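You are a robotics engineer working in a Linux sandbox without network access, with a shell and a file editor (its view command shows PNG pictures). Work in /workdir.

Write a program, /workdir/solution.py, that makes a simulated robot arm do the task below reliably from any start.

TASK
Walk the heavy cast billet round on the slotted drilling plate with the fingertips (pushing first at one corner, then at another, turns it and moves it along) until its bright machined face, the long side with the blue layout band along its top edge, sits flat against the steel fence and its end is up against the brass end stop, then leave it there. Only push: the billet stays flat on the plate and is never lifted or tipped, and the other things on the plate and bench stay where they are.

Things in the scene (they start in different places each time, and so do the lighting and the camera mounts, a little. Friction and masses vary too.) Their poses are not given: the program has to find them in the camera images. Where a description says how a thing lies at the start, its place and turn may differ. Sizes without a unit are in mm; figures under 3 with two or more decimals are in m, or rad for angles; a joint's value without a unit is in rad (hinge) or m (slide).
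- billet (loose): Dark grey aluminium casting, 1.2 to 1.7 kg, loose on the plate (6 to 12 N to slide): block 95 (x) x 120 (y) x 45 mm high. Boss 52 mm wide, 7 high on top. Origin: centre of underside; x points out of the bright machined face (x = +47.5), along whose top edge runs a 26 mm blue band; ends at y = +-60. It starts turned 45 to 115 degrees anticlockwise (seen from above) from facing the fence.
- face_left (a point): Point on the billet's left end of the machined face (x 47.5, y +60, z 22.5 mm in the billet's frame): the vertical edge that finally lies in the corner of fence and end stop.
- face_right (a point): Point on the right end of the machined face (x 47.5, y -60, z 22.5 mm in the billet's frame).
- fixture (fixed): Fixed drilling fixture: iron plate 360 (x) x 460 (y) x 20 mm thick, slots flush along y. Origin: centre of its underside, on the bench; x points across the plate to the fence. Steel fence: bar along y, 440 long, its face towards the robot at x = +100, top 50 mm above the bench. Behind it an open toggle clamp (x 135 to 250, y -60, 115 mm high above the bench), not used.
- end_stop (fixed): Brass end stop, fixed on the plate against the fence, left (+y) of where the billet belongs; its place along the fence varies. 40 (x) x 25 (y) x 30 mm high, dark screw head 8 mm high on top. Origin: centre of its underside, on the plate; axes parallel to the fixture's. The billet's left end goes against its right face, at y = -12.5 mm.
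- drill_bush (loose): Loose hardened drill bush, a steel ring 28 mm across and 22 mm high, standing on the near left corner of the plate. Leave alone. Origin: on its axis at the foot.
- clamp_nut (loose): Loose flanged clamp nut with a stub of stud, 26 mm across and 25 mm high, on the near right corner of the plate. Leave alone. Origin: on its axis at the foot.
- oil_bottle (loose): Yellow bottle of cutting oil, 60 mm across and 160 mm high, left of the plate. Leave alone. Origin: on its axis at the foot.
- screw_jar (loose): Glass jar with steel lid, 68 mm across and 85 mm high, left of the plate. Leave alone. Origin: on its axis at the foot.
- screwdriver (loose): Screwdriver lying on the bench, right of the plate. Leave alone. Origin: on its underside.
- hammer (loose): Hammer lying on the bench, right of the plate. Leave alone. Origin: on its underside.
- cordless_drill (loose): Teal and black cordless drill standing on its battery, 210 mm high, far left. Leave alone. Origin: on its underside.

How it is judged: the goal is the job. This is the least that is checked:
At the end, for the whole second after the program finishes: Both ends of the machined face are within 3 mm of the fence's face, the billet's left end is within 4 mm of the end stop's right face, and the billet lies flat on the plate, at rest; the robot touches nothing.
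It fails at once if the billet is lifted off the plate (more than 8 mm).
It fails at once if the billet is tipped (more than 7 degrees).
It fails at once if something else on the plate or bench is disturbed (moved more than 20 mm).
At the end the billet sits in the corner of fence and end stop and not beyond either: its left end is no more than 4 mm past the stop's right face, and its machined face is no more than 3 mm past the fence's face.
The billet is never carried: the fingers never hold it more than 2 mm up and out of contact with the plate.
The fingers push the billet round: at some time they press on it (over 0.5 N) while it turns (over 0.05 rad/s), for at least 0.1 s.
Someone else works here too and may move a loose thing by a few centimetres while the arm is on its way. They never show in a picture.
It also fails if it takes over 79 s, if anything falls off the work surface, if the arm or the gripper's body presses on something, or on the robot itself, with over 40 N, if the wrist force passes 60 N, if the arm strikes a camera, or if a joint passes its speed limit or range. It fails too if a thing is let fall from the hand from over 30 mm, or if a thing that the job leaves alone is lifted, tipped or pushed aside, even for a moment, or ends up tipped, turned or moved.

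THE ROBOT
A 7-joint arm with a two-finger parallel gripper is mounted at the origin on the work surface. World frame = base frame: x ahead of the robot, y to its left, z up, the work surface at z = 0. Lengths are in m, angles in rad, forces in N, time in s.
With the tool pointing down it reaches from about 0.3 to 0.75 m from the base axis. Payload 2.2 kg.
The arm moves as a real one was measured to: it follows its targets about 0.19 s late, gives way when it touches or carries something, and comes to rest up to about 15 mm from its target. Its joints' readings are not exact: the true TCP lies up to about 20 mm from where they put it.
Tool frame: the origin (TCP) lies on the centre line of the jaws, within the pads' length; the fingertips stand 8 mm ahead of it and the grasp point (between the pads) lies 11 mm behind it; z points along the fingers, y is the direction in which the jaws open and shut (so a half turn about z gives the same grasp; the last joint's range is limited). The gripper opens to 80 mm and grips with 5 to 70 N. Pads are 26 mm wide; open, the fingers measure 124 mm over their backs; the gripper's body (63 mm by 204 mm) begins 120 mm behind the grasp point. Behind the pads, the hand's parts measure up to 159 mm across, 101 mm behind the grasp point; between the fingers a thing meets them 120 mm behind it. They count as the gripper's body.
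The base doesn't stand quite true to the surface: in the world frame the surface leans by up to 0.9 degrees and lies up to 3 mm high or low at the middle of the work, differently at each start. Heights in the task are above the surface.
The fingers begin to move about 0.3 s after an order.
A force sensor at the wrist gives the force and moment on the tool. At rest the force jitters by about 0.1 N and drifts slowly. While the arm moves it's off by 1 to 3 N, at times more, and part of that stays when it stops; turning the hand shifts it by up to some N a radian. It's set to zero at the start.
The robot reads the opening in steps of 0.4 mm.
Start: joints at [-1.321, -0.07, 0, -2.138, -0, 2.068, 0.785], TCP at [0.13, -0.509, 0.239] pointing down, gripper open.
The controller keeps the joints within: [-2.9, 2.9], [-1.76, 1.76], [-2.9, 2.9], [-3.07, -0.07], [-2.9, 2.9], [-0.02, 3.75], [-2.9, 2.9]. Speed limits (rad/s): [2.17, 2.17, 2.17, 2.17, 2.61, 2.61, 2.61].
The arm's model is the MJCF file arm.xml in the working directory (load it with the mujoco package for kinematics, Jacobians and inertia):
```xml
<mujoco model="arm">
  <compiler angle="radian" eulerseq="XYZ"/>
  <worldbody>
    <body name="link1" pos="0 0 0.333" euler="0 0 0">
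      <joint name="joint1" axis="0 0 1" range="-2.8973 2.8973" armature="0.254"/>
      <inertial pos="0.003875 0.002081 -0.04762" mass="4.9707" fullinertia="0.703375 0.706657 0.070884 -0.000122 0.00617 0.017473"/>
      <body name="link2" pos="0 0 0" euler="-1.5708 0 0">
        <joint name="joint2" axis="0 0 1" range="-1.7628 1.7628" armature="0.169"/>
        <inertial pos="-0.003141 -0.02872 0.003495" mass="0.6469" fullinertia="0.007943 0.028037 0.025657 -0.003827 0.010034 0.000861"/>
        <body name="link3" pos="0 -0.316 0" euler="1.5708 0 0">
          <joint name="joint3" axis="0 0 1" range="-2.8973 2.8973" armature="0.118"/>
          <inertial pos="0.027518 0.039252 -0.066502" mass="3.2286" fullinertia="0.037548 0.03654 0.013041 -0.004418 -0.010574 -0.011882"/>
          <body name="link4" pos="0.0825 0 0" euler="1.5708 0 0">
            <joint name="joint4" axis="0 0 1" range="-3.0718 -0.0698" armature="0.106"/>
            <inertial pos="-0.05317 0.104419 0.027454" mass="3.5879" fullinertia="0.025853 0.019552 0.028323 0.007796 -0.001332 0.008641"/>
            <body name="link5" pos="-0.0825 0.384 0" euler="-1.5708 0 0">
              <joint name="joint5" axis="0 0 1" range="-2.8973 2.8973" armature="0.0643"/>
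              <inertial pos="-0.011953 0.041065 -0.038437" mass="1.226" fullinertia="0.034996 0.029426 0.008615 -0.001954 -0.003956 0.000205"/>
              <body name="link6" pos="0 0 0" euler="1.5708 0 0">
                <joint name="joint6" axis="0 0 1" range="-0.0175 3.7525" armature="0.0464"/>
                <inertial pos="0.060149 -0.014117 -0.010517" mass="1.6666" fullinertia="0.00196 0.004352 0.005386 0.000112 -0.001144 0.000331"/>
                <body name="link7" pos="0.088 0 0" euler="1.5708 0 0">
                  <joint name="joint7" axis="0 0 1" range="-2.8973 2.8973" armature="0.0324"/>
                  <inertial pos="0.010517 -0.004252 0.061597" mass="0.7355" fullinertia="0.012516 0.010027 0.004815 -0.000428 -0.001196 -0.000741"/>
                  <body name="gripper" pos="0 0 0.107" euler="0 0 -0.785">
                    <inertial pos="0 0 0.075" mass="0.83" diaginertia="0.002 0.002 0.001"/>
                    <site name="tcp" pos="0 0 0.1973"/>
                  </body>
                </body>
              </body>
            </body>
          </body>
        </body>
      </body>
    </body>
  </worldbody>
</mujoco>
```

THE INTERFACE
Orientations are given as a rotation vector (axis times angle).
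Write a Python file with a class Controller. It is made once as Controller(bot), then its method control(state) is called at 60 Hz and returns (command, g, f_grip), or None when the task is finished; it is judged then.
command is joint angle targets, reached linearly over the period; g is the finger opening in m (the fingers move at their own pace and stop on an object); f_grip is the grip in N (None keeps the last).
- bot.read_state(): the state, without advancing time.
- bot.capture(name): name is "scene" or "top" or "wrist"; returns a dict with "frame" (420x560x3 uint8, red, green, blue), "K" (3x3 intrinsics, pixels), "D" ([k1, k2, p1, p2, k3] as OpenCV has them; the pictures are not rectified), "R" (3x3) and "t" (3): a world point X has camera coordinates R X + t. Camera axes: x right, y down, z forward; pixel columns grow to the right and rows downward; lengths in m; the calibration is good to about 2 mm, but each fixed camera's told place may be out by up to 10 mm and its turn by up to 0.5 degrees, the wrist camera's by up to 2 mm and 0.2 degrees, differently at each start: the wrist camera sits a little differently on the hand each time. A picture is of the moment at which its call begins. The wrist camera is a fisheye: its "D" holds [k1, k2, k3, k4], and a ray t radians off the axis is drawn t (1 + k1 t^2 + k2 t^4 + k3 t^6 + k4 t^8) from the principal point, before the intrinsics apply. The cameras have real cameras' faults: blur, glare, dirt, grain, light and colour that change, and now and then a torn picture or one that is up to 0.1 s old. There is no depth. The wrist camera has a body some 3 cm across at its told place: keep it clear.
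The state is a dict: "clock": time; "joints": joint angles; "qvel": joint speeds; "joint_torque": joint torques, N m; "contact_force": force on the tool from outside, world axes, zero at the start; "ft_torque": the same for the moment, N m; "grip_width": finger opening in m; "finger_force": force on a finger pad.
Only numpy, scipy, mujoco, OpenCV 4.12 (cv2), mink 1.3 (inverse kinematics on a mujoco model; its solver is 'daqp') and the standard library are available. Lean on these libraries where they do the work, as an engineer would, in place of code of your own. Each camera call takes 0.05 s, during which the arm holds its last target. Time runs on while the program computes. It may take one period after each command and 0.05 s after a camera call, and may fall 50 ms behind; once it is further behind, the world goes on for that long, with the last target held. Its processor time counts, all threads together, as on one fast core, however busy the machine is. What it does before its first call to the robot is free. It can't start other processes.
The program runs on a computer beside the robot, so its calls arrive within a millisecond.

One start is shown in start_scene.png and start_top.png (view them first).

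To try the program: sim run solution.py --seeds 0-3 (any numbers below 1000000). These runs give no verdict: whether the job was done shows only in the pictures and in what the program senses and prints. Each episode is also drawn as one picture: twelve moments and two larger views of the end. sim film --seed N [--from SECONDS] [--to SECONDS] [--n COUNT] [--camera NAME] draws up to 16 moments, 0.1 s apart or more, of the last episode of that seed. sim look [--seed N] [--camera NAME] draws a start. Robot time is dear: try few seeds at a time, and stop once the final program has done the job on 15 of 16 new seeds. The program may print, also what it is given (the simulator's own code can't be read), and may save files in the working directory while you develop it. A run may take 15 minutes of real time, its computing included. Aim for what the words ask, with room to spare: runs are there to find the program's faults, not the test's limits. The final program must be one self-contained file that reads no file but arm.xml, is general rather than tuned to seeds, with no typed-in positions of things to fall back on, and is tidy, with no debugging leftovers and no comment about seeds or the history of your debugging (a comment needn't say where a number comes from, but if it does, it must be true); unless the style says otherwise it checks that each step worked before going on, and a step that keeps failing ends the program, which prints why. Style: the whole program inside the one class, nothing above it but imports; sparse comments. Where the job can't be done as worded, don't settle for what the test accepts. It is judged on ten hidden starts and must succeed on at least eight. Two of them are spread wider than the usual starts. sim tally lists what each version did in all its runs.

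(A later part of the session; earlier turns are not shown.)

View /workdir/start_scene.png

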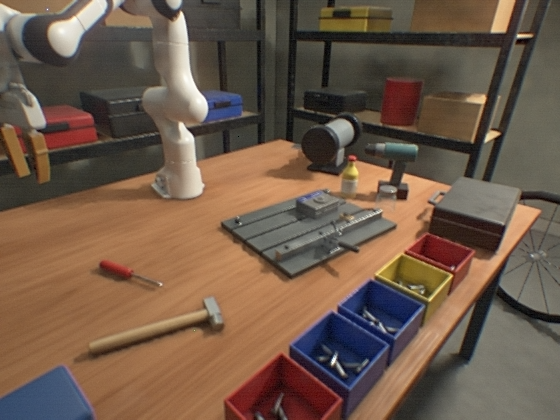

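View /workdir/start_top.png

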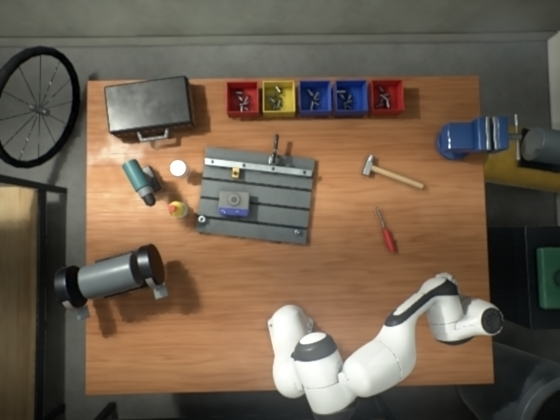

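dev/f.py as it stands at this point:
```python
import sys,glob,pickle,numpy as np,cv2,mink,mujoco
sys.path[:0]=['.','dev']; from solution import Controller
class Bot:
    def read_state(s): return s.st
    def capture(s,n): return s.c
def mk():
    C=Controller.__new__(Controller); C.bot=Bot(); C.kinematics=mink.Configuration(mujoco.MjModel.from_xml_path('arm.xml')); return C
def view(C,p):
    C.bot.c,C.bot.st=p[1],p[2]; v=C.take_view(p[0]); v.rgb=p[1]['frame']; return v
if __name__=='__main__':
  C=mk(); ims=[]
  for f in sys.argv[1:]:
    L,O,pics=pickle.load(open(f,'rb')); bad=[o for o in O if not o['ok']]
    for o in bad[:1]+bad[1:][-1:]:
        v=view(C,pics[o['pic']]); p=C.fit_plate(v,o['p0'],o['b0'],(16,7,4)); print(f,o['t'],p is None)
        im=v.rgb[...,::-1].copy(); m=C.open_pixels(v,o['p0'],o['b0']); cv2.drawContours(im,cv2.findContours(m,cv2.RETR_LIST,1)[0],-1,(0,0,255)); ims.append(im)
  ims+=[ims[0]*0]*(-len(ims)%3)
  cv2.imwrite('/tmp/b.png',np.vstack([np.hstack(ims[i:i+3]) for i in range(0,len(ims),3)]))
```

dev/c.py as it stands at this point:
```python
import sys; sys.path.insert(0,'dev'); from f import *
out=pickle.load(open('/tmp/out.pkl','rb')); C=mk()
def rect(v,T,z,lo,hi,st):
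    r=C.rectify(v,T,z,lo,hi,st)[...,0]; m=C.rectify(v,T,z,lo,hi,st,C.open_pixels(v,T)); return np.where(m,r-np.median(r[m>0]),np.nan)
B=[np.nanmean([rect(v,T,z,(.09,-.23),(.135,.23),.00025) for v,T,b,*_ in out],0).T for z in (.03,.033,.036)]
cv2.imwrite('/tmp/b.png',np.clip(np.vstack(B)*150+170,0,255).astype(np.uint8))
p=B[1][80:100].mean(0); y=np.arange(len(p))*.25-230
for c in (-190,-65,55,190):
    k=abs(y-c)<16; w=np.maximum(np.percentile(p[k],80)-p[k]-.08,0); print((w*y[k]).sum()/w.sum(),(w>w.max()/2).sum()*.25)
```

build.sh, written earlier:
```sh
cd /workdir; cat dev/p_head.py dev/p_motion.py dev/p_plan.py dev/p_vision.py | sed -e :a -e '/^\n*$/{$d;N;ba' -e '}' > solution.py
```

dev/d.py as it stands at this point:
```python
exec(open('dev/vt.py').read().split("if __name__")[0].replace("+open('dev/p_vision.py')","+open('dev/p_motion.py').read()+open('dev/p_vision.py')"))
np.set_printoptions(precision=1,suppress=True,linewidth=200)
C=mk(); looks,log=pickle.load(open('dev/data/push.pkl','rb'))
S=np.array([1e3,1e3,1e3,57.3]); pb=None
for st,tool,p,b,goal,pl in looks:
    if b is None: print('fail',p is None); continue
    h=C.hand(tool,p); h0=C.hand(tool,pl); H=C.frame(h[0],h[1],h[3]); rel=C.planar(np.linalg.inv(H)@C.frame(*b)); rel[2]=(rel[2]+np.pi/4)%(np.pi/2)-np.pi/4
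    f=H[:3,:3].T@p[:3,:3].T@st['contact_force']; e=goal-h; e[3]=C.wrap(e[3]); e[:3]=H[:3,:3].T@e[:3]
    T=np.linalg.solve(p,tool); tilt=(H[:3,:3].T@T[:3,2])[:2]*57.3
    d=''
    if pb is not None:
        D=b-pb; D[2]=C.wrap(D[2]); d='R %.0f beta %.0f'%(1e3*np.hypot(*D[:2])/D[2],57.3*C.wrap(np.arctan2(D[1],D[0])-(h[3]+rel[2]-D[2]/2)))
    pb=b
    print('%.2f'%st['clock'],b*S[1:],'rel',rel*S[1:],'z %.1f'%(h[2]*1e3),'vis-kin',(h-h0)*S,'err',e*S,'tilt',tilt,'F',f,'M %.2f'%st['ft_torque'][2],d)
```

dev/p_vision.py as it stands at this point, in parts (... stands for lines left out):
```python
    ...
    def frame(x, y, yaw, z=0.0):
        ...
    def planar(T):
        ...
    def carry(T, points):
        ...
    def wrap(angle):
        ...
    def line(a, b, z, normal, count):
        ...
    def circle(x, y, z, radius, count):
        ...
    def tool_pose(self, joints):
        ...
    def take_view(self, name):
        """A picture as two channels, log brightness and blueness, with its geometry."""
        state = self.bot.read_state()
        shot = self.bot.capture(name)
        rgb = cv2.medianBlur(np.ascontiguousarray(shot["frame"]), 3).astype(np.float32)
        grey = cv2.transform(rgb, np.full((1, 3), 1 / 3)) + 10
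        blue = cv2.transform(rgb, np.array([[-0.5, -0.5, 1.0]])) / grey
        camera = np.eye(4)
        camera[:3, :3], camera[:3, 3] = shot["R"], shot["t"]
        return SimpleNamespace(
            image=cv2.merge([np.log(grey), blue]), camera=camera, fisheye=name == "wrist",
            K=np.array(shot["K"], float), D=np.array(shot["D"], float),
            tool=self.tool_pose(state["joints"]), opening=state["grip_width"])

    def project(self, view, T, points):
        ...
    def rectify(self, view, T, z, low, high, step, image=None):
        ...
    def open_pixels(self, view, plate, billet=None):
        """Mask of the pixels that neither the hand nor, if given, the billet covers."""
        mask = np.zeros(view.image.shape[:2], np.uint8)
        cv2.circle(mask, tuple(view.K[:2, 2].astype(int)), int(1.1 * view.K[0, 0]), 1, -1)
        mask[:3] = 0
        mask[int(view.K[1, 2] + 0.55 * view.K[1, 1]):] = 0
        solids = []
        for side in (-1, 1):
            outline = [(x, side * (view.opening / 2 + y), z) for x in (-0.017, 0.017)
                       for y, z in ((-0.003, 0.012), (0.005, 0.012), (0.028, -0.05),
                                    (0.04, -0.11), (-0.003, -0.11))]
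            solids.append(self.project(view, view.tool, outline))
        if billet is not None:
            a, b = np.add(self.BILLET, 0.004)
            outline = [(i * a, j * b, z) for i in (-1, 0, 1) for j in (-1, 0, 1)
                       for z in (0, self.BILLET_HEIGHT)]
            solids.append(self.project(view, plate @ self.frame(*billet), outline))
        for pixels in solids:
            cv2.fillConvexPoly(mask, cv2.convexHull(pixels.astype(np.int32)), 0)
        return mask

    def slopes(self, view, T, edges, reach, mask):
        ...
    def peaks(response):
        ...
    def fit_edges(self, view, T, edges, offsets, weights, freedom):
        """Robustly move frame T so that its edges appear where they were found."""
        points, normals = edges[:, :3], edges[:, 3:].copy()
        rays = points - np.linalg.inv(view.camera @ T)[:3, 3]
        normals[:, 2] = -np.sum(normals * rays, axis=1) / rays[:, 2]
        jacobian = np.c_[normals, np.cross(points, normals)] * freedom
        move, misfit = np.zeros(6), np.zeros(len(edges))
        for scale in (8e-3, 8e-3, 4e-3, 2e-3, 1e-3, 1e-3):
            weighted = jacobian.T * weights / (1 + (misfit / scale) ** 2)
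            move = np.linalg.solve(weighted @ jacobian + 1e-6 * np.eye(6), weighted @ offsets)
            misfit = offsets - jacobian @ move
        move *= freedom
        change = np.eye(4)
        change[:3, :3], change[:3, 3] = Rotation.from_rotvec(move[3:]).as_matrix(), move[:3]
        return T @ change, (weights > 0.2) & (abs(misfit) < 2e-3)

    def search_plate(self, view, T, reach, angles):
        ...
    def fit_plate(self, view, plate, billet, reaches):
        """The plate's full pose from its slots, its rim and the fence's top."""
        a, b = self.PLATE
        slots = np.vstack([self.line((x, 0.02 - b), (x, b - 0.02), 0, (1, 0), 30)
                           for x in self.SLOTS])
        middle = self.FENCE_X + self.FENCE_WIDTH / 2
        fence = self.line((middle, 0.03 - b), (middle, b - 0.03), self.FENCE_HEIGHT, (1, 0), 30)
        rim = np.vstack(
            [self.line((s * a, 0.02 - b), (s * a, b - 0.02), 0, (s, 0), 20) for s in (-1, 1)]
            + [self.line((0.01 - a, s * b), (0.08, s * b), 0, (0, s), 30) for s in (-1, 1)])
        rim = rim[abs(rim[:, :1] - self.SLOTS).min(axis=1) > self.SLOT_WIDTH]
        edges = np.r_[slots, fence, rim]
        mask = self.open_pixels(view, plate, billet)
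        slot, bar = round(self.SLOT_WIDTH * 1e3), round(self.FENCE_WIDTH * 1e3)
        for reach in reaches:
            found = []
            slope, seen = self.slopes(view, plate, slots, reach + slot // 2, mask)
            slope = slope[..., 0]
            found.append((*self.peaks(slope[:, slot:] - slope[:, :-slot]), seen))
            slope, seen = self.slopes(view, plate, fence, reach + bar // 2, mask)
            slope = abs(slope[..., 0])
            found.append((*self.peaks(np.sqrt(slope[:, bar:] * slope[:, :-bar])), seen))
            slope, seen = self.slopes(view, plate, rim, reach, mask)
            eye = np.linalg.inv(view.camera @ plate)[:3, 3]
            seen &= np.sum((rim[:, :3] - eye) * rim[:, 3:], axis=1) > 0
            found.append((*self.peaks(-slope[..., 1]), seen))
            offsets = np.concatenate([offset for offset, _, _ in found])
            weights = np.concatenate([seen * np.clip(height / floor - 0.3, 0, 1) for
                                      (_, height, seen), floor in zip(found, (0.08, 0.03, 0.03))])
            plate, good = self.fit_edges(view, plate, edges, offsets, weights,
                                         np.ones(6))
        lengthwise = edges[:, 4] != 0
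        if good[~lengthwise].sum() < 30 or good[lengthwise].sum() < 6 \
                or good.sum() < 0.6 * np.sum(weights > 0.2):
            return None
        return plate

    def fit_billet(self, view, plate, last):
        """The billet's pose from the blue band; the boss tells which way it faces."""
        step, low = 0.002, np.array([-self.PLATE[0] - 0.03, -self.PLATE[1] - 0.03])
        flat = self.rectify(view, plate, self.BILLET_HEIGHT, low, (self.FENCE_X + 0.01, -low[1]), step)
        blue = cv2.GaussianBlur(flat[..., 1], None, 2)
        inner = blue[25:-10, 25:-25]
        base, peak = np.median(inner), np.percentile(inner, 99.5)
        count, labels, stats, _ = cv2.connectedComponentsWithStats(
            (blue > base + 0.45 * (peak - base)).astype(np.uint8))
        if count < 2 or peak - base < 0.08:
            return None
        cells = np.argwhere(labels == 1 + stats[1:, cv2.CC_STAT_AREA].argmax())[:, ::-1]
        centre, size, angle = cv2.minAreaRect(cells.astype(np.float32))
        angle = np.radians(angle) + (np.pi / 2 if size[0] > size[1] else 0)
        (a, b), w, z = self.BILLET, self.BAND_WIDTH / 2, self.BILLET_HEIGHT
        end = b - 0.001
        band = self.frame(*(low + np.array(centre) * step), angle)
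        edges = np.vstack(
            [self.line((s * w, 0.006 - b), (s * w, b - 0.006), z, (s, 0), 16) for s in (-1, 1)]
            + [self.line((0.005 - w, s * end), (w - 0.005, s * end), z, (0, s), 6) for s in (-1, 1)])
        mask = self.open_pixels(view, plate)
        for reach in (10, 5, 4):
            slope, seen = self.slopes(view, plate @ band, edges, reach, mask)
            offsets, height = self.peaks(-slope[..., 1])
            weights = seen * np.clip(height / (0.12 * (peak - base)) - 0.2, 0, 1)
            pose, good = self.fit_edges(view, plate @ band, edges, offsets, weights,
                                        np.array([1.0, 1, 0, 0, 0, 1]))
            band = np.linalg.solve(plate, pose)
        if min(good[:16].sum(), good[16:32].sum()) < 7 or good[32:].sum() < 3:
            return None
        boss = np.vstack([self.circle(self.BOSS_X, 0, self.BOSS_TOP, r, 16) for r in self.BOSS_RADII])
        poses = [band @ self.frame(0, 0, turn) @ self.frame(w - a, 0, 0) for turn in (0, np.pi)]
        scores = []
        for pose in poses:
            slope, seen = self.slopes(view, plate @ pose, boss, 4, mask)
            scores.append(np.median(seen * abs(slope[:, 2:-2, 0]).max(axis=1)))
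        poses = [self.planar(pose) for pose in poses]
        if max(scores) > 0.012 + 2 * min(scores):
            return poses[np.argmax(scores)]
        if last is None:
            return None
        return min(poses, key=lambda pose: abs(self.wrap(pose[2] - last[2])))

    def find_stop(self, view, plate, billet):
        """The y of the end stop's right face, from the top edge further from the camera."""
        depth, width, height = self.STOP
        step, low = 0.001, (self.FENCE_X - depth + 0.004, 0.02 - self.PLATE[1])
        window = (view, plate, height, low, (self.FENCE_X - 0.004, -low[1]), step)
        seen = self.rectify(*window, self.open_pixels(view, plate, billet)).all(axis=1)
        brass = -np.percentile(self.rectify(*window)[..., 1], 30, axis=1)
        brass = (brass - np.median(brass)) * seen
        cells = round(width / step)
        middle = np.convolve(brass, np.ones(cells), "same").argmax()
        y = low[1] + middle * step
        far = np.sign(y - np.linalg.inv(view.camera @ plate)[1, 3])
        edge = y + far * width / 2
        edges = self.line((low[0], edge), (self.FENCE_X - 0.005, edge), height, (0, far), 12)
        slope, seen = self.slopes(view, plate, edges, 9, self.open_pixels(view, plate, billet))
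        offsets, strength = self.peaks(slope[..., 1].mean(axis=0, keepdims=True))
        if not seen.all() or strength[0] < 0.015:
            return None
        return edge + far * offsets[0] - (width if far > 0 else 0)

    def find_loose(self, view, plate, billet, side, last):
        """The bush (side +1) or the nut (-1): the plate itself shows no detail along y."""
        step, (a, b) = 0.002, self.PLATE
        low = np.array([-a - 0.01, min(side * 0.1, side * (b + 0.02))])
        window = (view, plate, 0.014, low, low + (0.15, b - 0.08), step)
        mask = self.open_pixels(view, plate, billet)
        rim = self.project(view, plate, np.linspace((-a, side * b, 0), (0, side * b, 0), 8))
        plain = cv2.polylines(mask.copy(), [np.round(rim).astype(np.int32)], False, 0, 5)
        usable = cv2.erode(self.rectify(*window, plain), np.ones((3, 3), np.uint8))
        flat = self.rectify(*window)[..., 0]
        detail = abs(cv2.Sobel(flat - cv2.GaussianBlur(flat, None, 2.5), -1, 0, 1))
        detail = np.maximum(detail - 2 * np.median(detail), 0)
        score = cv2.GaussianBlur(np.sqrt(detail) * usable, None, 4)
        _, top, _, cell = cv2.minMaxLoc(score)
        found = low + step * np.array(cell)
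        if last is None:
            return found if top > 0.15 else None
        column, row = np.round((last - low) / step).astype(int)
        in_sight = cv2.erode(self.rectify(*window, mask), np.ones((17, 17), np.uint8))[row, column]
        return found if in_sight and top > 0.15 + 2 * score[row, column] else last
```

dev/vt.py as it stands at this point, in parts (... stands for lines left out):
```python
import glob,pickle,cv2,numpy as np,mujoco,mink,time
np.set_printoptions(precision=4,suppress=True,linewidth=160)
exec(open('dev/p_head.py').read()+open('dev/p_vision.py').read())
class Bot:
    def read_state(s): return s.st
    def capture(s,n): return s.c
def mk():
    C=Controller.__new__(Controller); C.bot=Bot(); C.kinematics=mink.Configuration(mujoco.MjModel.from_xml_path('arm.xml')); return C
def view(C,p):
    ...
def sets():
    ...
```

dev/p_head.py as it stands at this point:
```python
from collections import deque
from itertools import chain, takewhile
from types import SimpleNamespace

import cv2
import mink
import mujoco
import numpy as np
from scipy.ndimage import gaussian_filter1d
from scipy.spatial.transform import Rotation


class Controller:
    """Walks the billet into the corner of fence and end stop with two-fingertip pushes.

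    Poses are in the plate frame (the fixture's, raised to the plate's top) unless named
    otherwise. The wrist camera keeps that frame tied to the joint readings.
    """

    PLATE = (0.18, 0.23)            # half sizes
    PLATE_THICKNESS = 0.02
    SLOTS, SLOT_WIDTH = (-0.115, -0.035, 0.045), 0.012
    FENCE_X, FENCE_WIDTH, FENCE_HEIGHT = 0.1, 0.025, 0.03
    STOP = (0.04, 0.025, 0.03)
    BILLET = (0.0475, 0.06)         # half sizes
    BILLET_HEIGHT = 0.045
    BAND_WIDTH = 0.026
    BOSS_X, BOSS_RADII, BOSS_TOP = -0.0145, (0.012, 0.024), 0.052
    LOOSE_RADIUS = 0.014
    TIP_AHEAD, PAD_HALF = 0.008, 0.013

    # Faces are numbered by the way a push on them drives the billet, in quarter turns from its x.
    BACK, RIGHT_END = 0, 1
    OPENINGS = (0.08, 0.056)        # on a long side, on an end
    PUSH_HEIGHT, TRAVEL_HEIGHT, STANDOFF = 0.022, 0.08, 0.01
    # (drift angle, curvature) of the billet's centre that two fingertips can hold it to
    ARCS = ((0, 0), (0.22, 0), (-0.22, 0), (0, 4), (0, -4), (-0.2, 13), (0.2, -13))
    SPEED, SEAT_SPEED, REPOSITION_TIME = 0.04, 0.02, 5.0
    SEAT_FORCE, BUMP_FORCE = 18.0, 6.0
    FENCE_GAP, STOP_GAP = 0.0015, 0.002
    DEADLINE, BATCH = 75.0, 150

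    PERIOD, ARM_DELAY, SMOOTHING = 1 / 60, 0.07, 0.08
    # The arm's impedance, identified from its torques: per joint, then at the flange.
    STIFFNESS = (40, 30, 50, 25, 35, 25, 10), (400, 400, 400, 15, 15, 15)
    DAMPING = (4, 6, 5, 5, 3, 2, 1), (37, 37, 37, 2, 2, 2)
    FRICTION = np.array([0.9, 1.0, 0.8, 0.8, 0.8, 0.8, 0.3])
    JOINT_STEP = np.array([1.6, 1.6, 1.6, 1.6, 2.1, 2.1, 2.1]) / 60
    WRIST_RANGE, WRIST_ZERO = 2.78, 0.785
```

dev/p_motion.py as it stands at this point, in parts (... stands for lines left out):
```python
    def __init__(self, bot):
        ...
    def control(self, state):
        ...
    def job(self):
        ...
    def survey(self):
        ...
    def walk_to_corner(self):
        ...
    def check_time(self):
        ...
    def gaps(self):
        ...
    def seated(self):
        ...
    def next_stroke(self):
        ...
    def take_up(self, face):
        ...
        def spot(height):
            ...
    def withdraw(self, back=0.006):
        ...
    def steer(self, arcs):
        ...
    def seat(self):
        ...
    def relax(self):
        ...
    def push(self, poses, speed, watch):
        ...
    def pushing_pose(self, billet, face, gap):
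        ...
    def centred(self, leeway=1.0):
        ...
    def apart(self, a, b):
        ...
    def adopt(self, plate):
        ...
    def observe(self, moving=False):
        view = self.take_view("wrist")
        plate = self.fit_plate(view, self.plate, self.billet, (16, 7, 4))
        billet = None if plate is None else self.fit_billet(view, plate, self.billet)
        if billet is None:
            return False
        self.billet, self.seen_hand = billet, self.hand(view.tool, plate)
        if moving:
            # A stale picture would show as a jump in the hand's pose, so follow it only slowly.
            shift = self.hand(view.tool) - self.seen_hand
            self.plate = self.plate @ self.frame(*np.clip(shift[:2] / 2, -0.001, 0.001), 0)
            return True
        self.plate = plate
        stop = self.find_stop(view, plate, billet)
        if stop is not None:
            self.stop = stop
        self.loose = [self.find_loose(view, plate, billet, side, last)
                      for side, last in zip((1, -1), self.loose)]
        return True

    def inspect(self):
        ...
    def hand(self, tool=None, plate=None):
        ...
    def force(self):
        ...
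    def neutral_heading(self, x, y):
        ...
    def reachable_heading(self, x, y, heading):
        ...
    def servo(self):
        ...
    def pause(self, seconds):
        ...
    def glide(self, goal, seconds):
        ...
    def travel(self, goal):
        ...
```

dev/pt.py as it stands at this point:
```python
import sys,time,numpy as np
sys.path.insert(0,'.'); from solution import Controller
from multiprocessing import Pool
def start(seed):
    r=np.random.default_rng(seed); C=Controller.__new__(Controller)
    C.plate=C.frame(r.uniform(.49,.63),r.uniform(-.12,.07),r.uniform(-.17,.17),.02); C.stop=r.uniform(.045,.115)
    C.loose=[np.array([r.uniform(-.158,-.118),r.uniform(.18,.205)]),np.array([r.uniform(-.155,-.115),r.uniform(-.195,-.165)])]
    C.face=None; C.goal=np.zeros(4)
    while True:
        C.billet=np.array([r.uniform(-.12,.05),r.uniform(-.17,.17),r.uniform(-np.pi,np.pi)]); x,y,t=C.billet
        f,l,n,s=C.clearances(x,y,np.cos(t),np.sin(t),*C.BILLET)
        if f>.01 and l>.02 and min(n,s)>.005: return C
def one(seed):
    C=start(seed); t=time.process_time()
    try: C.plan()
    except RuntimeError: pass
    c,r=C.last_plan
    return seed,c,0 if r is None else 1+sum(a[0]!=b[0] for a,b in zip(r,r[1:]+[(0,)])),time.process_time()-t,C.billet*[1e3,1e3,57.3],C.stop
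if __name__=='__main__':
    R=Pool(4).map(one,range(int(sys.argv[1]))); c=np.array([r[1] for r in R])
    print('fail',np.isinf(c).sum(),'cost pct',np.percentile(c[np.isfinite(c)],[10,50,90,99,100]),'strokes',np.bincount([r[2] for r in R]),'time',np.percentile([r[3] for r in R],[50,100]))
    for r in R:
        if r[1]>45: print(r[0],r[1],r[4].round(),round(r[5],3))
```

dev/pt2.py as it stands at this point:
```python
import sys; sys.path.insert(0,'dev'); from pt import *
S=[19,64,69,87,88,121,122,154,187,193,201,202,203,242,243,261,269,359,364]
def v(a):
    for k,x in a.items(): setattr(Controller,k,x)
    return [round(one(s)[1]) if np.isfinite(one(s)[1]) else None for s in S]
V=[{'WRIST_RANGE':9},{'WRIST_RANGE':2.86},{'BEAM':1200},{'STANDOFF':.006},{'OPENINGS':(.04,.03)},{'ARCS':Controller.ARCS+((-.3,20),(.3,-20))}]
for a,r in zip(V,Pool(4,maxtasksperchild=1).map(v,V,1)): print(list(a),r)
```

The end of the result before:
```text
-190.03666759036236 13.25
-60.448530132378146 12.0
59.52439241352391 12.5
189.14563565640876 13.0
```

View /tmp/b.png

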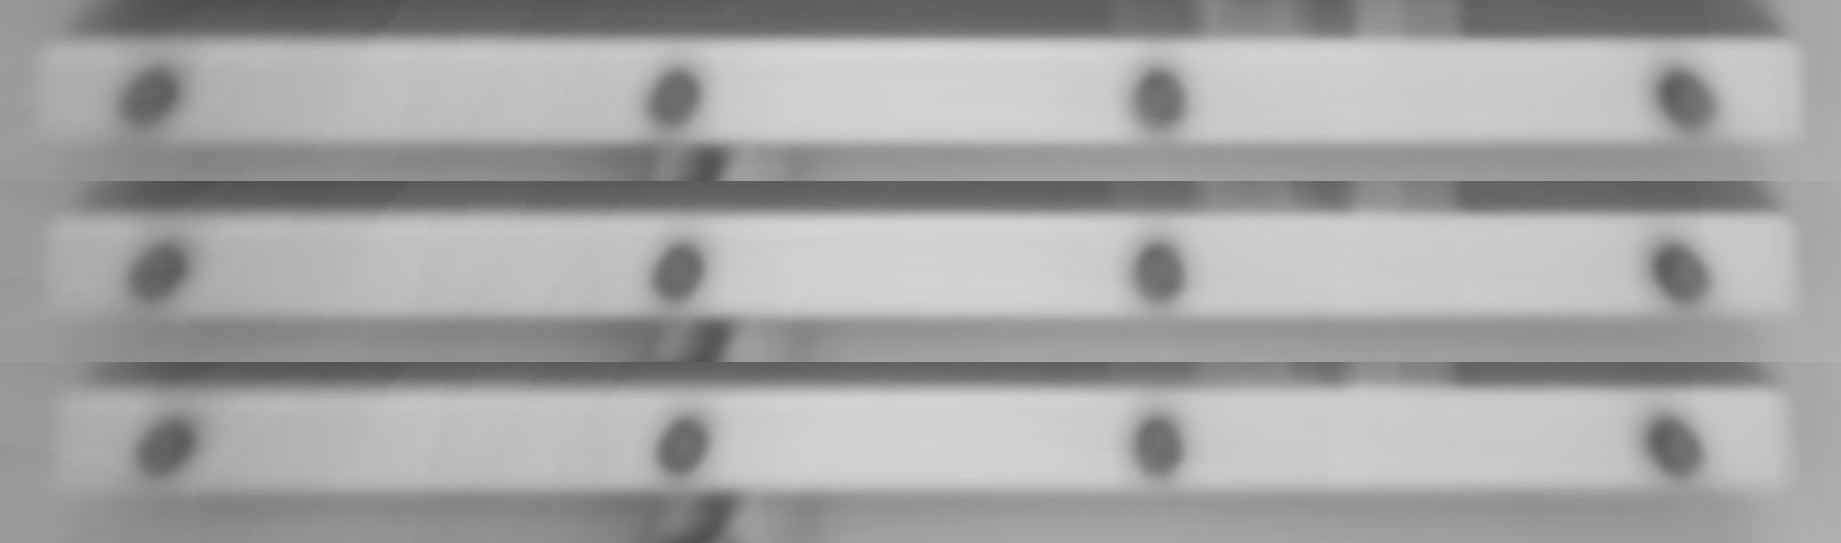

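```bash
cd /workdir; python - <<'E'
s=open('dev/p_vision.py').read()
s=s.replace('''        slots = np.vstack([self.line((x, 0.02 - b), (x, b - 0.02), 0, (1, 0), 30)
                           for x in self.SLOTS])
        middle = self.FENCE_X + self.FENCE_WIDTH / 2
''','''        middle = self.FENCE_X + self.FENCE_WIDTH / 2
        # The fence's bolt heads show as dark bars, as wide as the slots but across them.
        slots = np.vstack(
            [self.line((x, 0.02 - b), (x, b - 0.02), 0, (1, 0), 40) for x in self.SLOTS]
            + [self.line((middle - 0.001, y), (middle + 0.001, y), self.BOLT_Z, (0, 1), 4)
               for y in self.BOLTS])
''')
s=s.replace("from its slots, its rim and the fence's top","from its slots, its rim, and the fence's top and bolts")
s=s.replace("good[lengthwise].sum() < 6","good[lengthwise].sum() < 3")
s=s.replace("1e-6 * np.eye(6)","np.diag([0.02] * 3 + [1e-3] * 3)").replace("int(1.1 * view.K[0, 0])","int(1.17 * view.K[0, 0])")
s=s.replace('''        flat = self.rectify(view, plate, self.BILLET_HEIGHT, low, (self.FENCE_X + 0.01, -low[1]), step)
        blue = cv2.GaussianBlur(flat[..., 1], None, 2)
        inner = blue[25:-10, 25:-25]
        base, peak = np.median(inner), np.percentile(inner, 99.5)
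''','''        window = (view, plate, self.BILLET_HEIGHT, low, (self.FENCE_X + 0.01, -low[1]), step)
        mask = self.open_pixels(view, plate)
        blue, seen = self.rectify(*window)[..., 1], self.rectify(*window, mask) > 0
        base = np.median(blue[seen])
        blue = cv2.GaussianBlur(np.where(seen, np.maximum(blue, base), base), None, 2)
        peak = np.percentile(blue, 99.4)
''').replace('''        mask = self.open_pixels(view, plate)
        for reach in (10''','''        for reach in (10''')
open('dev/p_vision.py','w').write(s)
s=open('dev/p_head.py').read()
s=s.replace("    STOP = (","    BOLTS, BOLT_Z = (-0.19, -0.06, 0.06, 0.19), 0.033\n    STOP = (")
s=s.replace("ARCS = ((0, 0), (0.22, 0), (-0.22, 0), (0, 4), (0, -4), (-0.2, 13), (0.2, -13))","ARCS = ((0, 0), (0.22, 0), (-0.22, 0), (0, 4), (0, -4),\n            (-0.12, 10), (0.12, -10), (-0.24, 19), (0.24, -19))")
open('dev/p_head.py','w').write(s)
s=open('dev/p_motion.py').read()
s=s.replace('''            shift = self.hand(view.tool) - self.seen_hand
            self.plate = self.plate @ self.frame(*np.clip(shift[:2] / 2, -0.001, 0.001), 0)''','''            x, y, z, _ = np.clip((self.hand(view.tool) - self.seen_hand) / 2, -0.001, 0.001)
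            self.plate = self.plate @ self.frame(x, y, 0, z)''')
open('dev/p_motion.py','w').write(s)
E
sh dev/build.sh; cat > dev/replay.py <<'E'
import sys; sys.path.insert(0,'dev'); from f import *
np.set_printoptions(precision=1,suppress=True)
C=mk()
for f in sys.argv[1:]:
    L,O,pics=pickle.load(open(f,'rb')); n=0; D=[]
    for o in O:
        v=view(C,pics[o['pic']]); p=C.fit_plate(v,o['p0'],o['b0'],(16,7,4)); b=None if p is None else C.fit_billet(v,p,o['b0'])
        if b is None: print('  fail',o['t'],p is None,o['ok'])
        elif not o['ok']: C.billet=b; st=C.find_stop(v,p,b); C.stop=st or 0; print('  now',b*[1e3,1e3,57.3],st,C.gaps()*1e3) if n%4==0 else 0; n+=1
        else: D.append(C.apart(b,o['billet']))
    print(f,len(O),'max change %.1f'%(max(D)*1e3))
E
export OMP_NUM_THREADS=1 OPENBLAS_NUM_THREADS=1; python dev/replay.py dev/data/run_*; python dev/pt.py 800
```

```text
  now [-87.5 -22.3 -76.1] 0.06842769634723664 [117.8 234.3 122.4]
  now [-87.5 -22.5 -76.1] 0.06782798340916635 [117.8 234.3 122. ]
  now [-87.5 -22.3 -76.1] 0.068771379083395 [117.9 234.3 122.8]
dev/data/run_18484598701.pkl 15 max change 0.5
  now [ 11.8 -39.    1.8] None [ 42.6  38.8 -22.4]
  now [ 11.9 -39.    1.8] None [ 42.6  38.8 -22.5]
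  now [ 11.9 -39.    1.8] None [ 42.6  38.8 -22.5]
dev/data/run_18498255651.pkl 27 max change 1.6
  now [  52.3 -119.9    0.2] 0.07556104438751932 [  0.3   0.  135.4]
  now [  52.3 -119.9    0.2] 0.07562729878723617 [  0.3   0.  135.4]
  now [  52.4 -119.9    0.2] 0.07569096907973286 [  0.3  -0.  135.5]
dev/data/run_18505322522.pkl 30 max change 0.7
  now [-83.3  43.4 -86.2] 0.09734641608595845 [120.3 240.   97.4]
  now [-83.2  43.1 -86.2] 0.09700502583384513 [120.2 239.9  97.3]
  fail 16.8 False False
  now [-83.2  43.4 -86.3] 0.09735148461163043 [120.2 240.   97.4]
dev/data/run_18505432928.pkl 27 max change 2.0
fail 10 cost pct [10.09497456 17.3785794  24.18346459 31.92070022 36.89546932] strokes [ 10 308 422  55   5] time [0.05104608 0.53534765]
19 inf [-67. 142. 154.] 0.049
121 inf [20. 33. 79.] 0.086
122 inf [ 23.   1. -90.] 0.06
203 inf [   1.  131. -113.] 0.061
242 inf [ -0. 111. -39.] 0.054
410 inf [  0. 145. -72.] 0.077
422 inf [ 10. 143. 108.] 0.062
636 inf [  39.    6. -178.] 0.087
660 inf [  7. 145. 147.] 0.085
726 inf [28. 12. 89.] 0.098
```

```bash
cd /workdir; python - <<'E'
s=open('dev/p_vision.py').read()
s=s.replace('''        far = np.sign(y - np.linalg.inv(view.camera @ plate)[1, 3])
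''','''        eye = np.linalg.inv(view.camera @ plate)[:3, 3]
        if abs(y - eye[1]) > 0.5 * (eye[2] - height):
            return None
        far = np.sign(y - eye[1])
''').replace('''from the top edge further from the camera."""''','''from the top edge further from the camera.
        None from too low an angle, where the screw head hides that edge."""''')
open('dev/p_vision.py','w').write(s)
E
sh dev/build.sh; export OMP_NUM_THREADS=1 OPENBLAS_NUM_THREADS=1; sed -i 's/if f>.01 and l>.02/if f>float(__import__("os").environ.get("GAP",.01)) and l>.02/' dev/pt.py; GAP=.025 python dev/pt.py 1200; mkdir -p dev/old; mv dev/data/run_* dev/old; sim run dev/logged.py --seeds 2-5
```

```text
fail 5 cost pct [10.01588354 17.05244772 23.21028577 30.79718058 46.13761585] strokes [  5 500 627  63   4   1] time [0.05203744 0.63966858]
19 inf [-67. 142. 154.] 0.049
164 inf [ -4. 126. -43.] 0.056
866 46.13761585456101 [-84. 136. 155.] 0.097
995 inf [-35. 151. 168.] 0.109
1020 inf [ -60.  148. -116.] 0.094
1029 inf [ -24.  166. -101.] 0.058
seed 2: ran (39.55 s, 0.05 s of it while the program computed)
  peaks (forces smoothed over 0.04 s; joint_speed as a share of its limit): {'wrist_N': 19.57, 'joint_speed': 0.68}
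  printed:
    2.6 [-2.060e+01 -1.000e-01 -1.464e+02] [127.  193.4 174. ] 1 [[-0.24, 19.0, 0.04]]
    8.9 [   5.1  -27.3 -102.2] [ 46.3 163.6 184. ] 0 [[-0.24, 19.0, 0.09]]
    18.7 [ 38.2 -98.   -3.7] [ 10.5  18.2 138.8] 0 []
    20.9 [ 52.6 -96.    0. ] [-1.000e-01 -1.000e-01  1.335e+02] 1 []
    31.3 [52.6 35.6 -0. ] [-0.1 -0.   2. ] 1 []
    32.7 [52.5 35.5 -0.1] [-0.2  0.1  2.2] 1 []
    34.0 [52.5 35.6 -0.2] [-0.2  0.1  2.9] 1 []
    35.3 [52.6 35.6 -0.1] [-0.2  0.1  2.9] 1 []
    Giving up at 36.6 s: four tries in a row did not move the billet as planned
    dev/data/run_18794802392.pkl stop 97.6 [array([-132.,  168.]), array([-118., -182.])] unseen 0 of 53
seed 3: ran (30.63 s)
  peaks (forces smoothed over 0.04 s; joint_speed as a share of its limit): {'wrist_N': 19.65, 'joint_speed': 0.66}
  printed:
    2.4 [-68.3 -63.1 -66.5] [ 94.3 204.4 157.2] 0 [[-0.24, 19.0, 0.06], [0.22, 0.0, 0.05]]
    10.7 [ 23.4 -92.7  -1.1] [ 27.9  30.3 108.2] 0 []
    12.9 [ 52.4 -91.8   0.1] [  0.3  -0.  106.2] 1 []
    22.7 [51.6 12.8 -0.4] [0.5 1.4 2.4] 1 []
    24.0 [51.8 12.5 -0.1] [0.5 0.8 2.4] 1 []
    25.3 [51.8 12.5 -0.1] [0.5 0.8 2.4] 1 []
    26.5 [51.9 12.4 -0.1] [0.6 0.7 2.4] 1 []
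    Giving up at 27.8 s: four tries in a row did not move the billet as planned
    dev/data/run_18768042944.pkl stop 74.8 [array([-142.,  192.]), array([-144., -184.])] unseen 0 of 41
seed 4: ran (26.23 s, 0.22 s of it while the program computed)
  peaks (forces smoothed over 0.04 s; joint_speed as a share of its limit): {'wrist_N': 19.59, 'joint_speed': 0.68}
  printed:
    2.7 [-87.1 -22.2 -75.9] [117.4 233.8 122.4] 0 [[-0.24, 19.0, 0.07], [0.22, 0.0, 0.07]]
    11.9 [ 24.7 -54.2   0.4] [28.2 27.4 62.7] 0 []
    14.4 [ 52.9 -54.    0. ] [-0.4 -0.5 62.8] 1 []
    Seated: gaps to the fence -0.5 and -0.4 mm, to the stop 1.9 mm
    dev/data/run_18757941210.pkl stop 69.7 [array([-142.,  198.]), array([-118., -172.])] unseen 0 of 34
seed 5: ran (30.65 s)
  peaks (forces smoothed over 0.04 s; joint_speed as a share of its limit): {'wrist_N': 20.14, 'joint_speed': 0.68}
  printed:
    2.7 [-57.   30.3  62. ] [187.6  81.7 -31.4] 3 [[0.22, 0.0, 0.01], [0.12, -10.0, 0.07], [0.24, -19.0, 0.02]]
    10.6 [ 11.6 -37.8  -0.4] [40.4 41.3 47.1] 0 []
    18.4 [ 52.9 -35.5  -0.1] [-0.4 -0.3 44.5] 1 []
    26.5 [52.6  8.1 -0.2] [-0.3  0.1  2.4] 1 []
    Seated: gaps to the fence -0.4 and -0.0 mm, to the stop 1.9 mm
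    dev/data/run_18763256664.pkl stop 69.7 [array([-138.,  200.]), array([-140., -186.])] unseen 0 of 37
seed 2 drawn, picture: /workdir/pics/film_21_2.png
seed 3 drawn, picture: /workdir/pics/film_21_3.png
seed 4 drawn, picture: /workdir/pics/film_21_4.png
seed 5 drawn, picture: /workdir/pics/film_21_5.png
4 run
```

```bash
cd /workdir; cat > dev/c.py <<'E'
import sys; sys.path.insert(0,'dev'); from f import *
np.set_printoptions(precision=1,suppress=True)
C=mk(); rows=[]
def rect(v,T,z,lo,hi,st):
    img=v.image; v.image=v.rgb[...,::-1].copy(); r=C.rectify(v,T,z,lo,hi,st); v.image=img; return np.clip(r*(110/r.mean()),0,255).astype(np.uint8)
for f in sys.argv[1:]:
    L,O,pics=pickle.load(open(f,'rb')); r=[]; print(f); ll=None
    for o in O:
        if o['moving'] : continue
        v=view(C,pics[o['pic']]); s=C.find_stop(v,o['p'],o['billet']); eye=np.linalg.inv(v.camera@o['p'])[:3,3]
        if s and O.index(o)%2==0: print('  %.1f'%o['t'],eye*1e3,'%.1f'%(s*1e3),'billet end %.1f'%(o['billet'][1]*1e3+60))
        if ll is not None and not np.allclose(ll,o['loose']): print('LOOSE',o['t'],np.array(o['loose'])*1e3); cv2.imwrite('/tmp/a.png',np.hstack([cv2.resize(v.rgb[...,::-1],None,fx=1.5,fy=1.5),cv2.resize(pics[1][1]['frame'][...,::-1],None,fx=1.5,fy=1.5)]))
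        ll=o['loose']
    o=O[-1]; v=view(C,pics[o['pic']]); y=o['billet'][1]+.06
    for z in (.03,.045):
        im=rect(v,o['p'],z,(.03,y-.03),(.13,y+.045),.00025); 
        for yy in (0,.025): cv2.line(im,(0,int((yy+.03)/.00025)),(100,int((yy+.03)/.00025)),(0,0,255))
        r.append(im)
    rows.append(np.vstack(r))
cv2.imwrite('/tmp/b.png',np.hstack(rows))
E
python dev/c.py dev/data/run_*
```

View /tmp/b.png

View /tmp/a.png

View /workdir/pics/film_21_2.png

```text
dev/data/run_18757941210.pkl
  2.7 [-30.6  -9.1 386. ] 68.8 billet end 37.8
  4.5 [-92.8 -26.5 264.4] 68.8 billet end 37.6
  23.1 [ 60.6   9.5 206. ] 67.8 billet end 67.6
  24.4 [ 58.4   2.  274.9] 69.6 billet end 67.8
dev/data/run_18763256664.pkl
  2.7 [-23.9  -2.4 387.6] 69.0 billet end 90.3
  4.4 [-67.5  27.1 264. ] 68.7 billet end 90.2
  6.1 [-67.1  28.6 205.6] 69.0 billet end 90.3
  26.5 [ 60.3   8.9 206.2] 70.4 billet end 68.1
  27.7 [ 60.4   7.9 206.5] 69.5 billet end 68.1
  29.1 [ 58.5   2.5 273.6] 69.7 billet end 68.0
dev/data/run_18768042944.pkl
  2.4 [-12.  -11.7 387.5] 74.6 billet end -3.1
LOOSE 12.8833 [[-174.  170.]
 [-144. -184.]]
LOOSE 22.6167 [[-142.  192.]
 [-144. -184.]]
  22.7 [ 59.8  16.2 205.2] 74.8 billet end 72.8
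  24.0 [ 60.1  14.2 205.9] 74.8 billet end 72.5
  25.3 [ 60.1  14.3 206. ] 74.8 billet end 72.5
  26.5 [ 60.2  14.3 206. ] 74.8 billet end 72.4
  27.8 [ 60.1  14.2 206. ] 74.8 billet end 72.4
dev/data/run_18794802392.pkl
  2.6 [ -7.6   3.  387.4] 97.6 billet end 59.9
  4.3 [-30.3   3.5 267.1] 97.6 billet end 60.1
LOOSE 18.6 [[-132.  168.]
 [-118. -182.]]
  31.3 [ 60.6  40.2 205.5] 97.6 billet end 95.6
  32.7 [ 60.5  38.3 206.2] 97.6 billet end 95.5
  34.0 [ 60.5  38.4 206.2] 98.4 billet end 95.6
  35.3 [ 60.5  38.4 206.2] 98.4 billet end 95.6
  36.6 [ 60.5  38.3 206.2] 97.6 billet end 95.5
```

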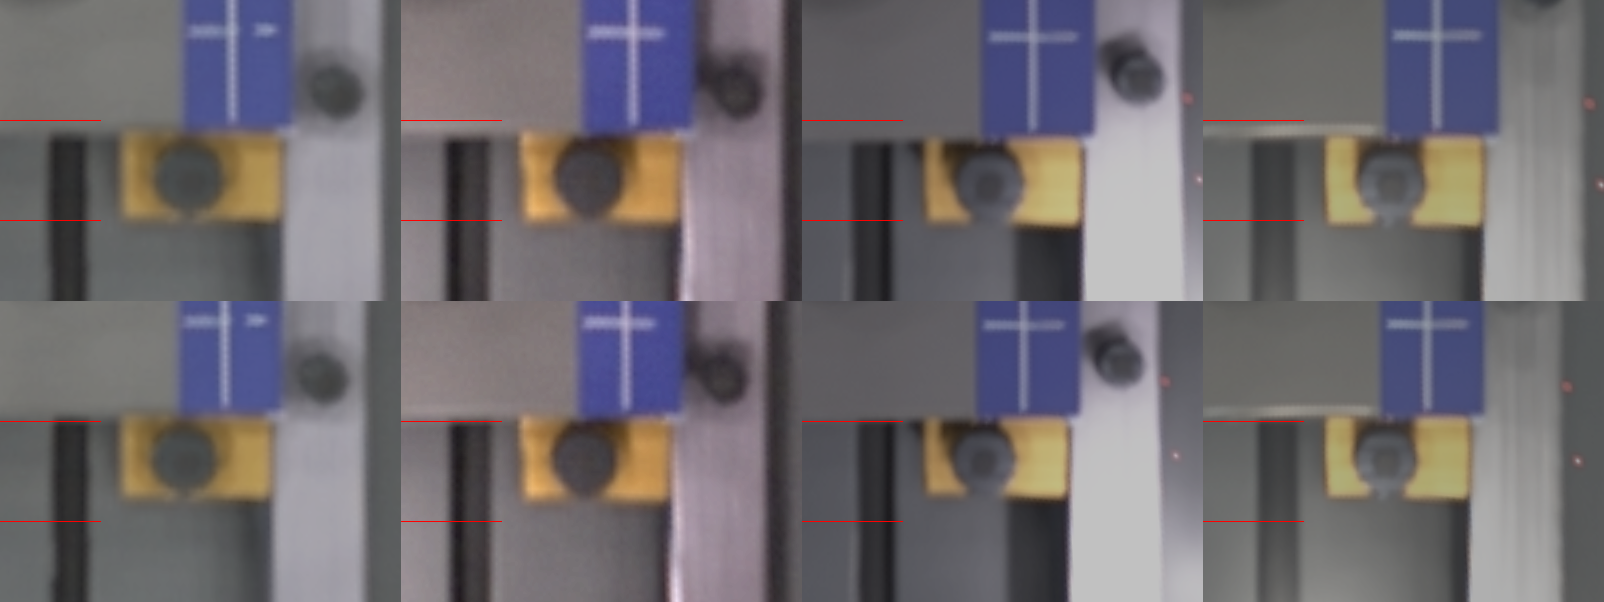

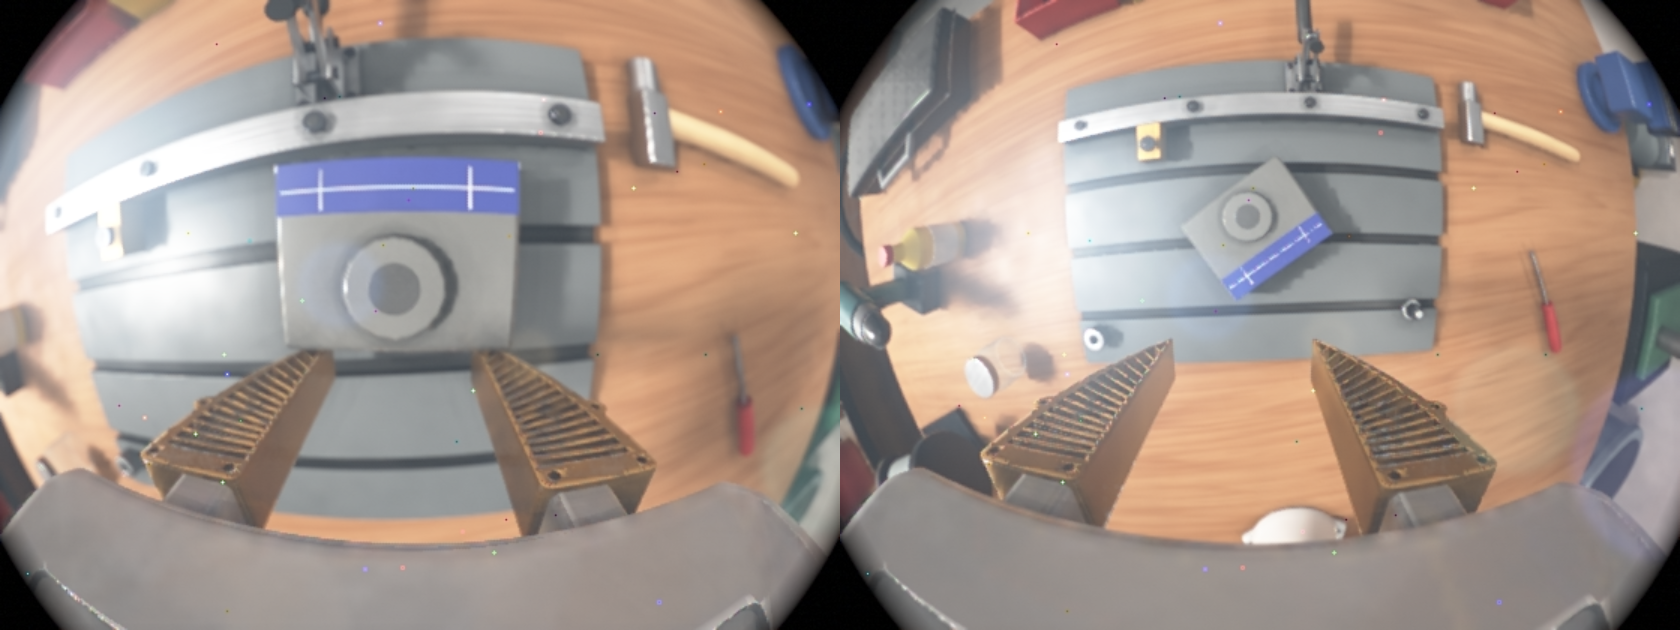

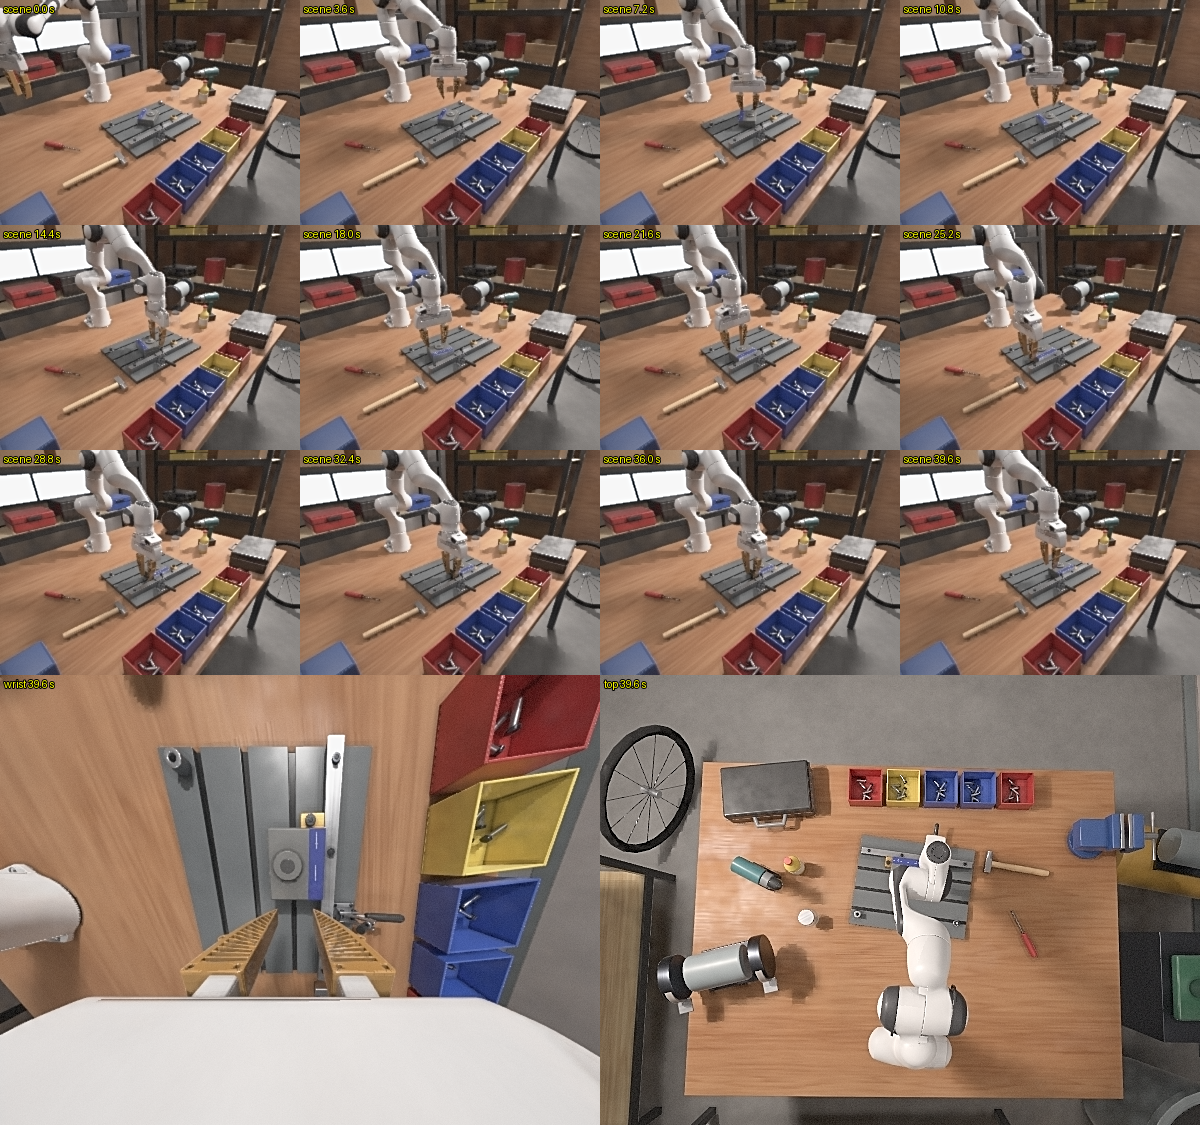

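```bash
cd /workdir; python - <<'E'
s=open('dev/p_vision.py').read()
s=s.replace('''        """A picture as two channels, log brightness and blueness, with its geometry."""''','''        """A picture with its geometry. Channels: log brightness, relative and plain blueness."""''')
s=s.replace("np.array([[-0.5, -0.5, 1.0]])) / grey","np.array([[-0.5, -0.5, 1.0]]))").replace("cv2.merge([np.log(grey), blue]), camera=camera, fisheye=name == \"wrist\",\n            K","cv2.merge([np.log(grey), blue / grey, blue]), camera=camera,\n            fisheye=name == \"wrist\", K")
s=s.replace("offsets, strength = self.peaks(slope[..., 1].mean(axis=0, keepdims=True))","offsets, strength = self.peaks(slope[..., 2].mean(axis=0, keepdims=True))").replace("strength[0] < 0.015","strength[0] < 1.5")
s=s.replace('''        step, (a, b) = 0.002, self.PLATE
''','''        eye = np.linalg.inv(view.camera @ plate)[:3, 3]
        if last is not None and np.linalg.norm(last - eye[:2]) > eye[2]:
            return last
        step, (a, b) = 0.002, self.PLATE
''')
open('dev/p_vision.py','w').write(s)
E
sh dev/build.sh;  export OMP_NUM_THREADS=1 OPENBLAS_NUM_THREADS=1; python dev/c.py dev/data/run_* | grep -v LOOSE
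cat > dev/pt2.py <<'E'
import sys; sys.path.insert(0,'dev'); from pt import *
S=[19,164,866,995,1020,1029]
def v(a):
    for k,x in a.items(): setattr(Controller,k,x)
    return [round(c) if np.isfinite(c) else None for c in [one(s)[1] for s in S]]
V=[{'WRIST_RANGE':9},{'WRIST_RANGE':3.0},{'WRIST_RANGE':3.2},{'STANDOFF':.006},{'OPENINGS':(.05,.04)}]
for a,r in zip(V,Pool(4,maxtasksperchild=1).map(v,V,1)): print(a,r)
E
GAP=.025 python dev/pt2.py; python - <<'E'
import mink,mujoco,numpy as np
np.set_printoptions(precision=2,suppress=True)
m=mujoco.MjModel.from_xml_path('arm.xml')
for r in (.4,.55,.68):
  for q3 in (0,.3,.6,.9):
    c=mink.Configuration(m); c.update(np.array([0,.3,0,-2,0,2.3,.785])); t=mink.FrameTask('tcp','site',1.,1.,lm_damping=1e-4); p=mink.PostureTask(m,np.array([0,0,.03,0,0,0,0])); p.set_target(np.eye(7)[2]*q3)
    T=np.diag([1,-1,-1,1.]); T[:3,3]=r,0,.05; t.set_target(mink.SE3.from_matrix(T))
    for _ in range(100): c.integrate_inplace(mink.solve_ik(c,[t,p],1.,'daqp',1e-6),1.)
    print(r,c.q)
E
```

```text
dev/data/run_18757941210.pkl
  2.7 [-30.6  -9.1 386. ] 68.0 billet end 37.8
  4.5 [-92.8 -26.5 264.4] 68.3 billet end 37.6
  23.1 [ 60.6   9.5 206. ] 67.4 billet end 67.6
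  24.4 [ 58.4   2.  274.9] 69.6 billet end 67.8
dev/data/run_18763256664.pkl
  2.7 [-23.9  -2.4 387.6] 68.5 billet end 90.3
  4.4 [-67.5  27.1 264. ] 68.2 billet end 90.2
  6.1 [-67.1  28.6 205.6] 68.4 billet end 90.3
  27.7 [ 60.4   7.9 206.5] 69.4 billet end 68.1
  29.1 [ 58.5   2.5 273.6] 69.7 billet end 68.0
dev/data/run_18768042944.pkl
  2.4 [-12.  -11.7 387.5] 73.7 billet end -3.1
 [-144. -184.]]
 [-144. -184.]]
  22.7 [ 59.8  16.2 205.2] 74.6 billet end 72.8
  24.0 [ 60.1  14.2 205.9] 74.5 billet end 72.5
  25.3 [ 60.1  14.3 206. ] 74.5 billet end 72.5
  26.5 [ 60.2  14.3 206. ] 74.5 billet end 72.4
  27.8 [ 60.1  14.2 206. ] 74.5 billet end 72.4
dev/data/run_18794802392.pkl
  2.6 [ -7.6   3.  387.4] 97.4 billet end 59.9
  4.3 [-30.3   3.5 267.1] 96.8 billet end 60.1
 [-118. -182.]]
  31.3 [ 60.6  40.2 205.5] 97.4 billet end 95.6
  32.7 [ 60.5  38.3 206.2] 97.5 billet end 95.5
  34.0 [ 60.5  38.4 206.2] 98.4 billet end 95.6
  35.3 [ 60.5  38.4 206.2] 98.3 billet end 95.6
  36.6 [ 60.5  38.3 206.2] 97.4 billet end 95.5
{'WRIST_RANGE': 9} [28, 20, 26, 23, 17, 14]
{'WRIST_RANGE': 3.0} [31, 23, 30, 33, 21, 24]
{'WRIST_RANGE': 3.2} [31, 23, 29, 23, 21, 14]
{'STANDOFF': 0.006} [None, 58, 31, 39, 22, 25]
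{'OPENINGS': (0.05, 0.04)} [None, 30, 45, None, None, 25]
0.4 [-0.   -0.08  0.   -2.73 -0.    2.65  0.79]
0.4 [-0.29 -0.08  0.3  -2.73  0.05  2.65  0.75]
0.4 [-0.58 -0.09  0.6  -2.73  0.11  2.65  0.71]
0.4 [-0.86 -0.12  0.9  -2.72  0.19  2.64  0.65]
0.55 [-0.    0.28 -0.   -2.22 -0.    2.5   0.79]
0.55 [-0.3   0.3   0.3  -2.22 -0.14  2.5   0.89]
0.55 [-0.6   0.34  0.6  -2.21 -0.31  2.48  1.  ]
0.55 [-0.9   0.46  0.9  -2.2  -0.54  2.41  1.16]
0.68 [ 0.    0.61 -0.   -1.68 -0.    2.29  0.79]
0.68 [-0.26  0.63  0.3  -1.67 -0.23  2.27  0.92]
0.68 [-0.5   0.71  0.6  -1.66 -0.48  2.22  1.06]
0.68 [-0.72  0.86  0.9  -1.64 -0.76  2.11  1.21]
```

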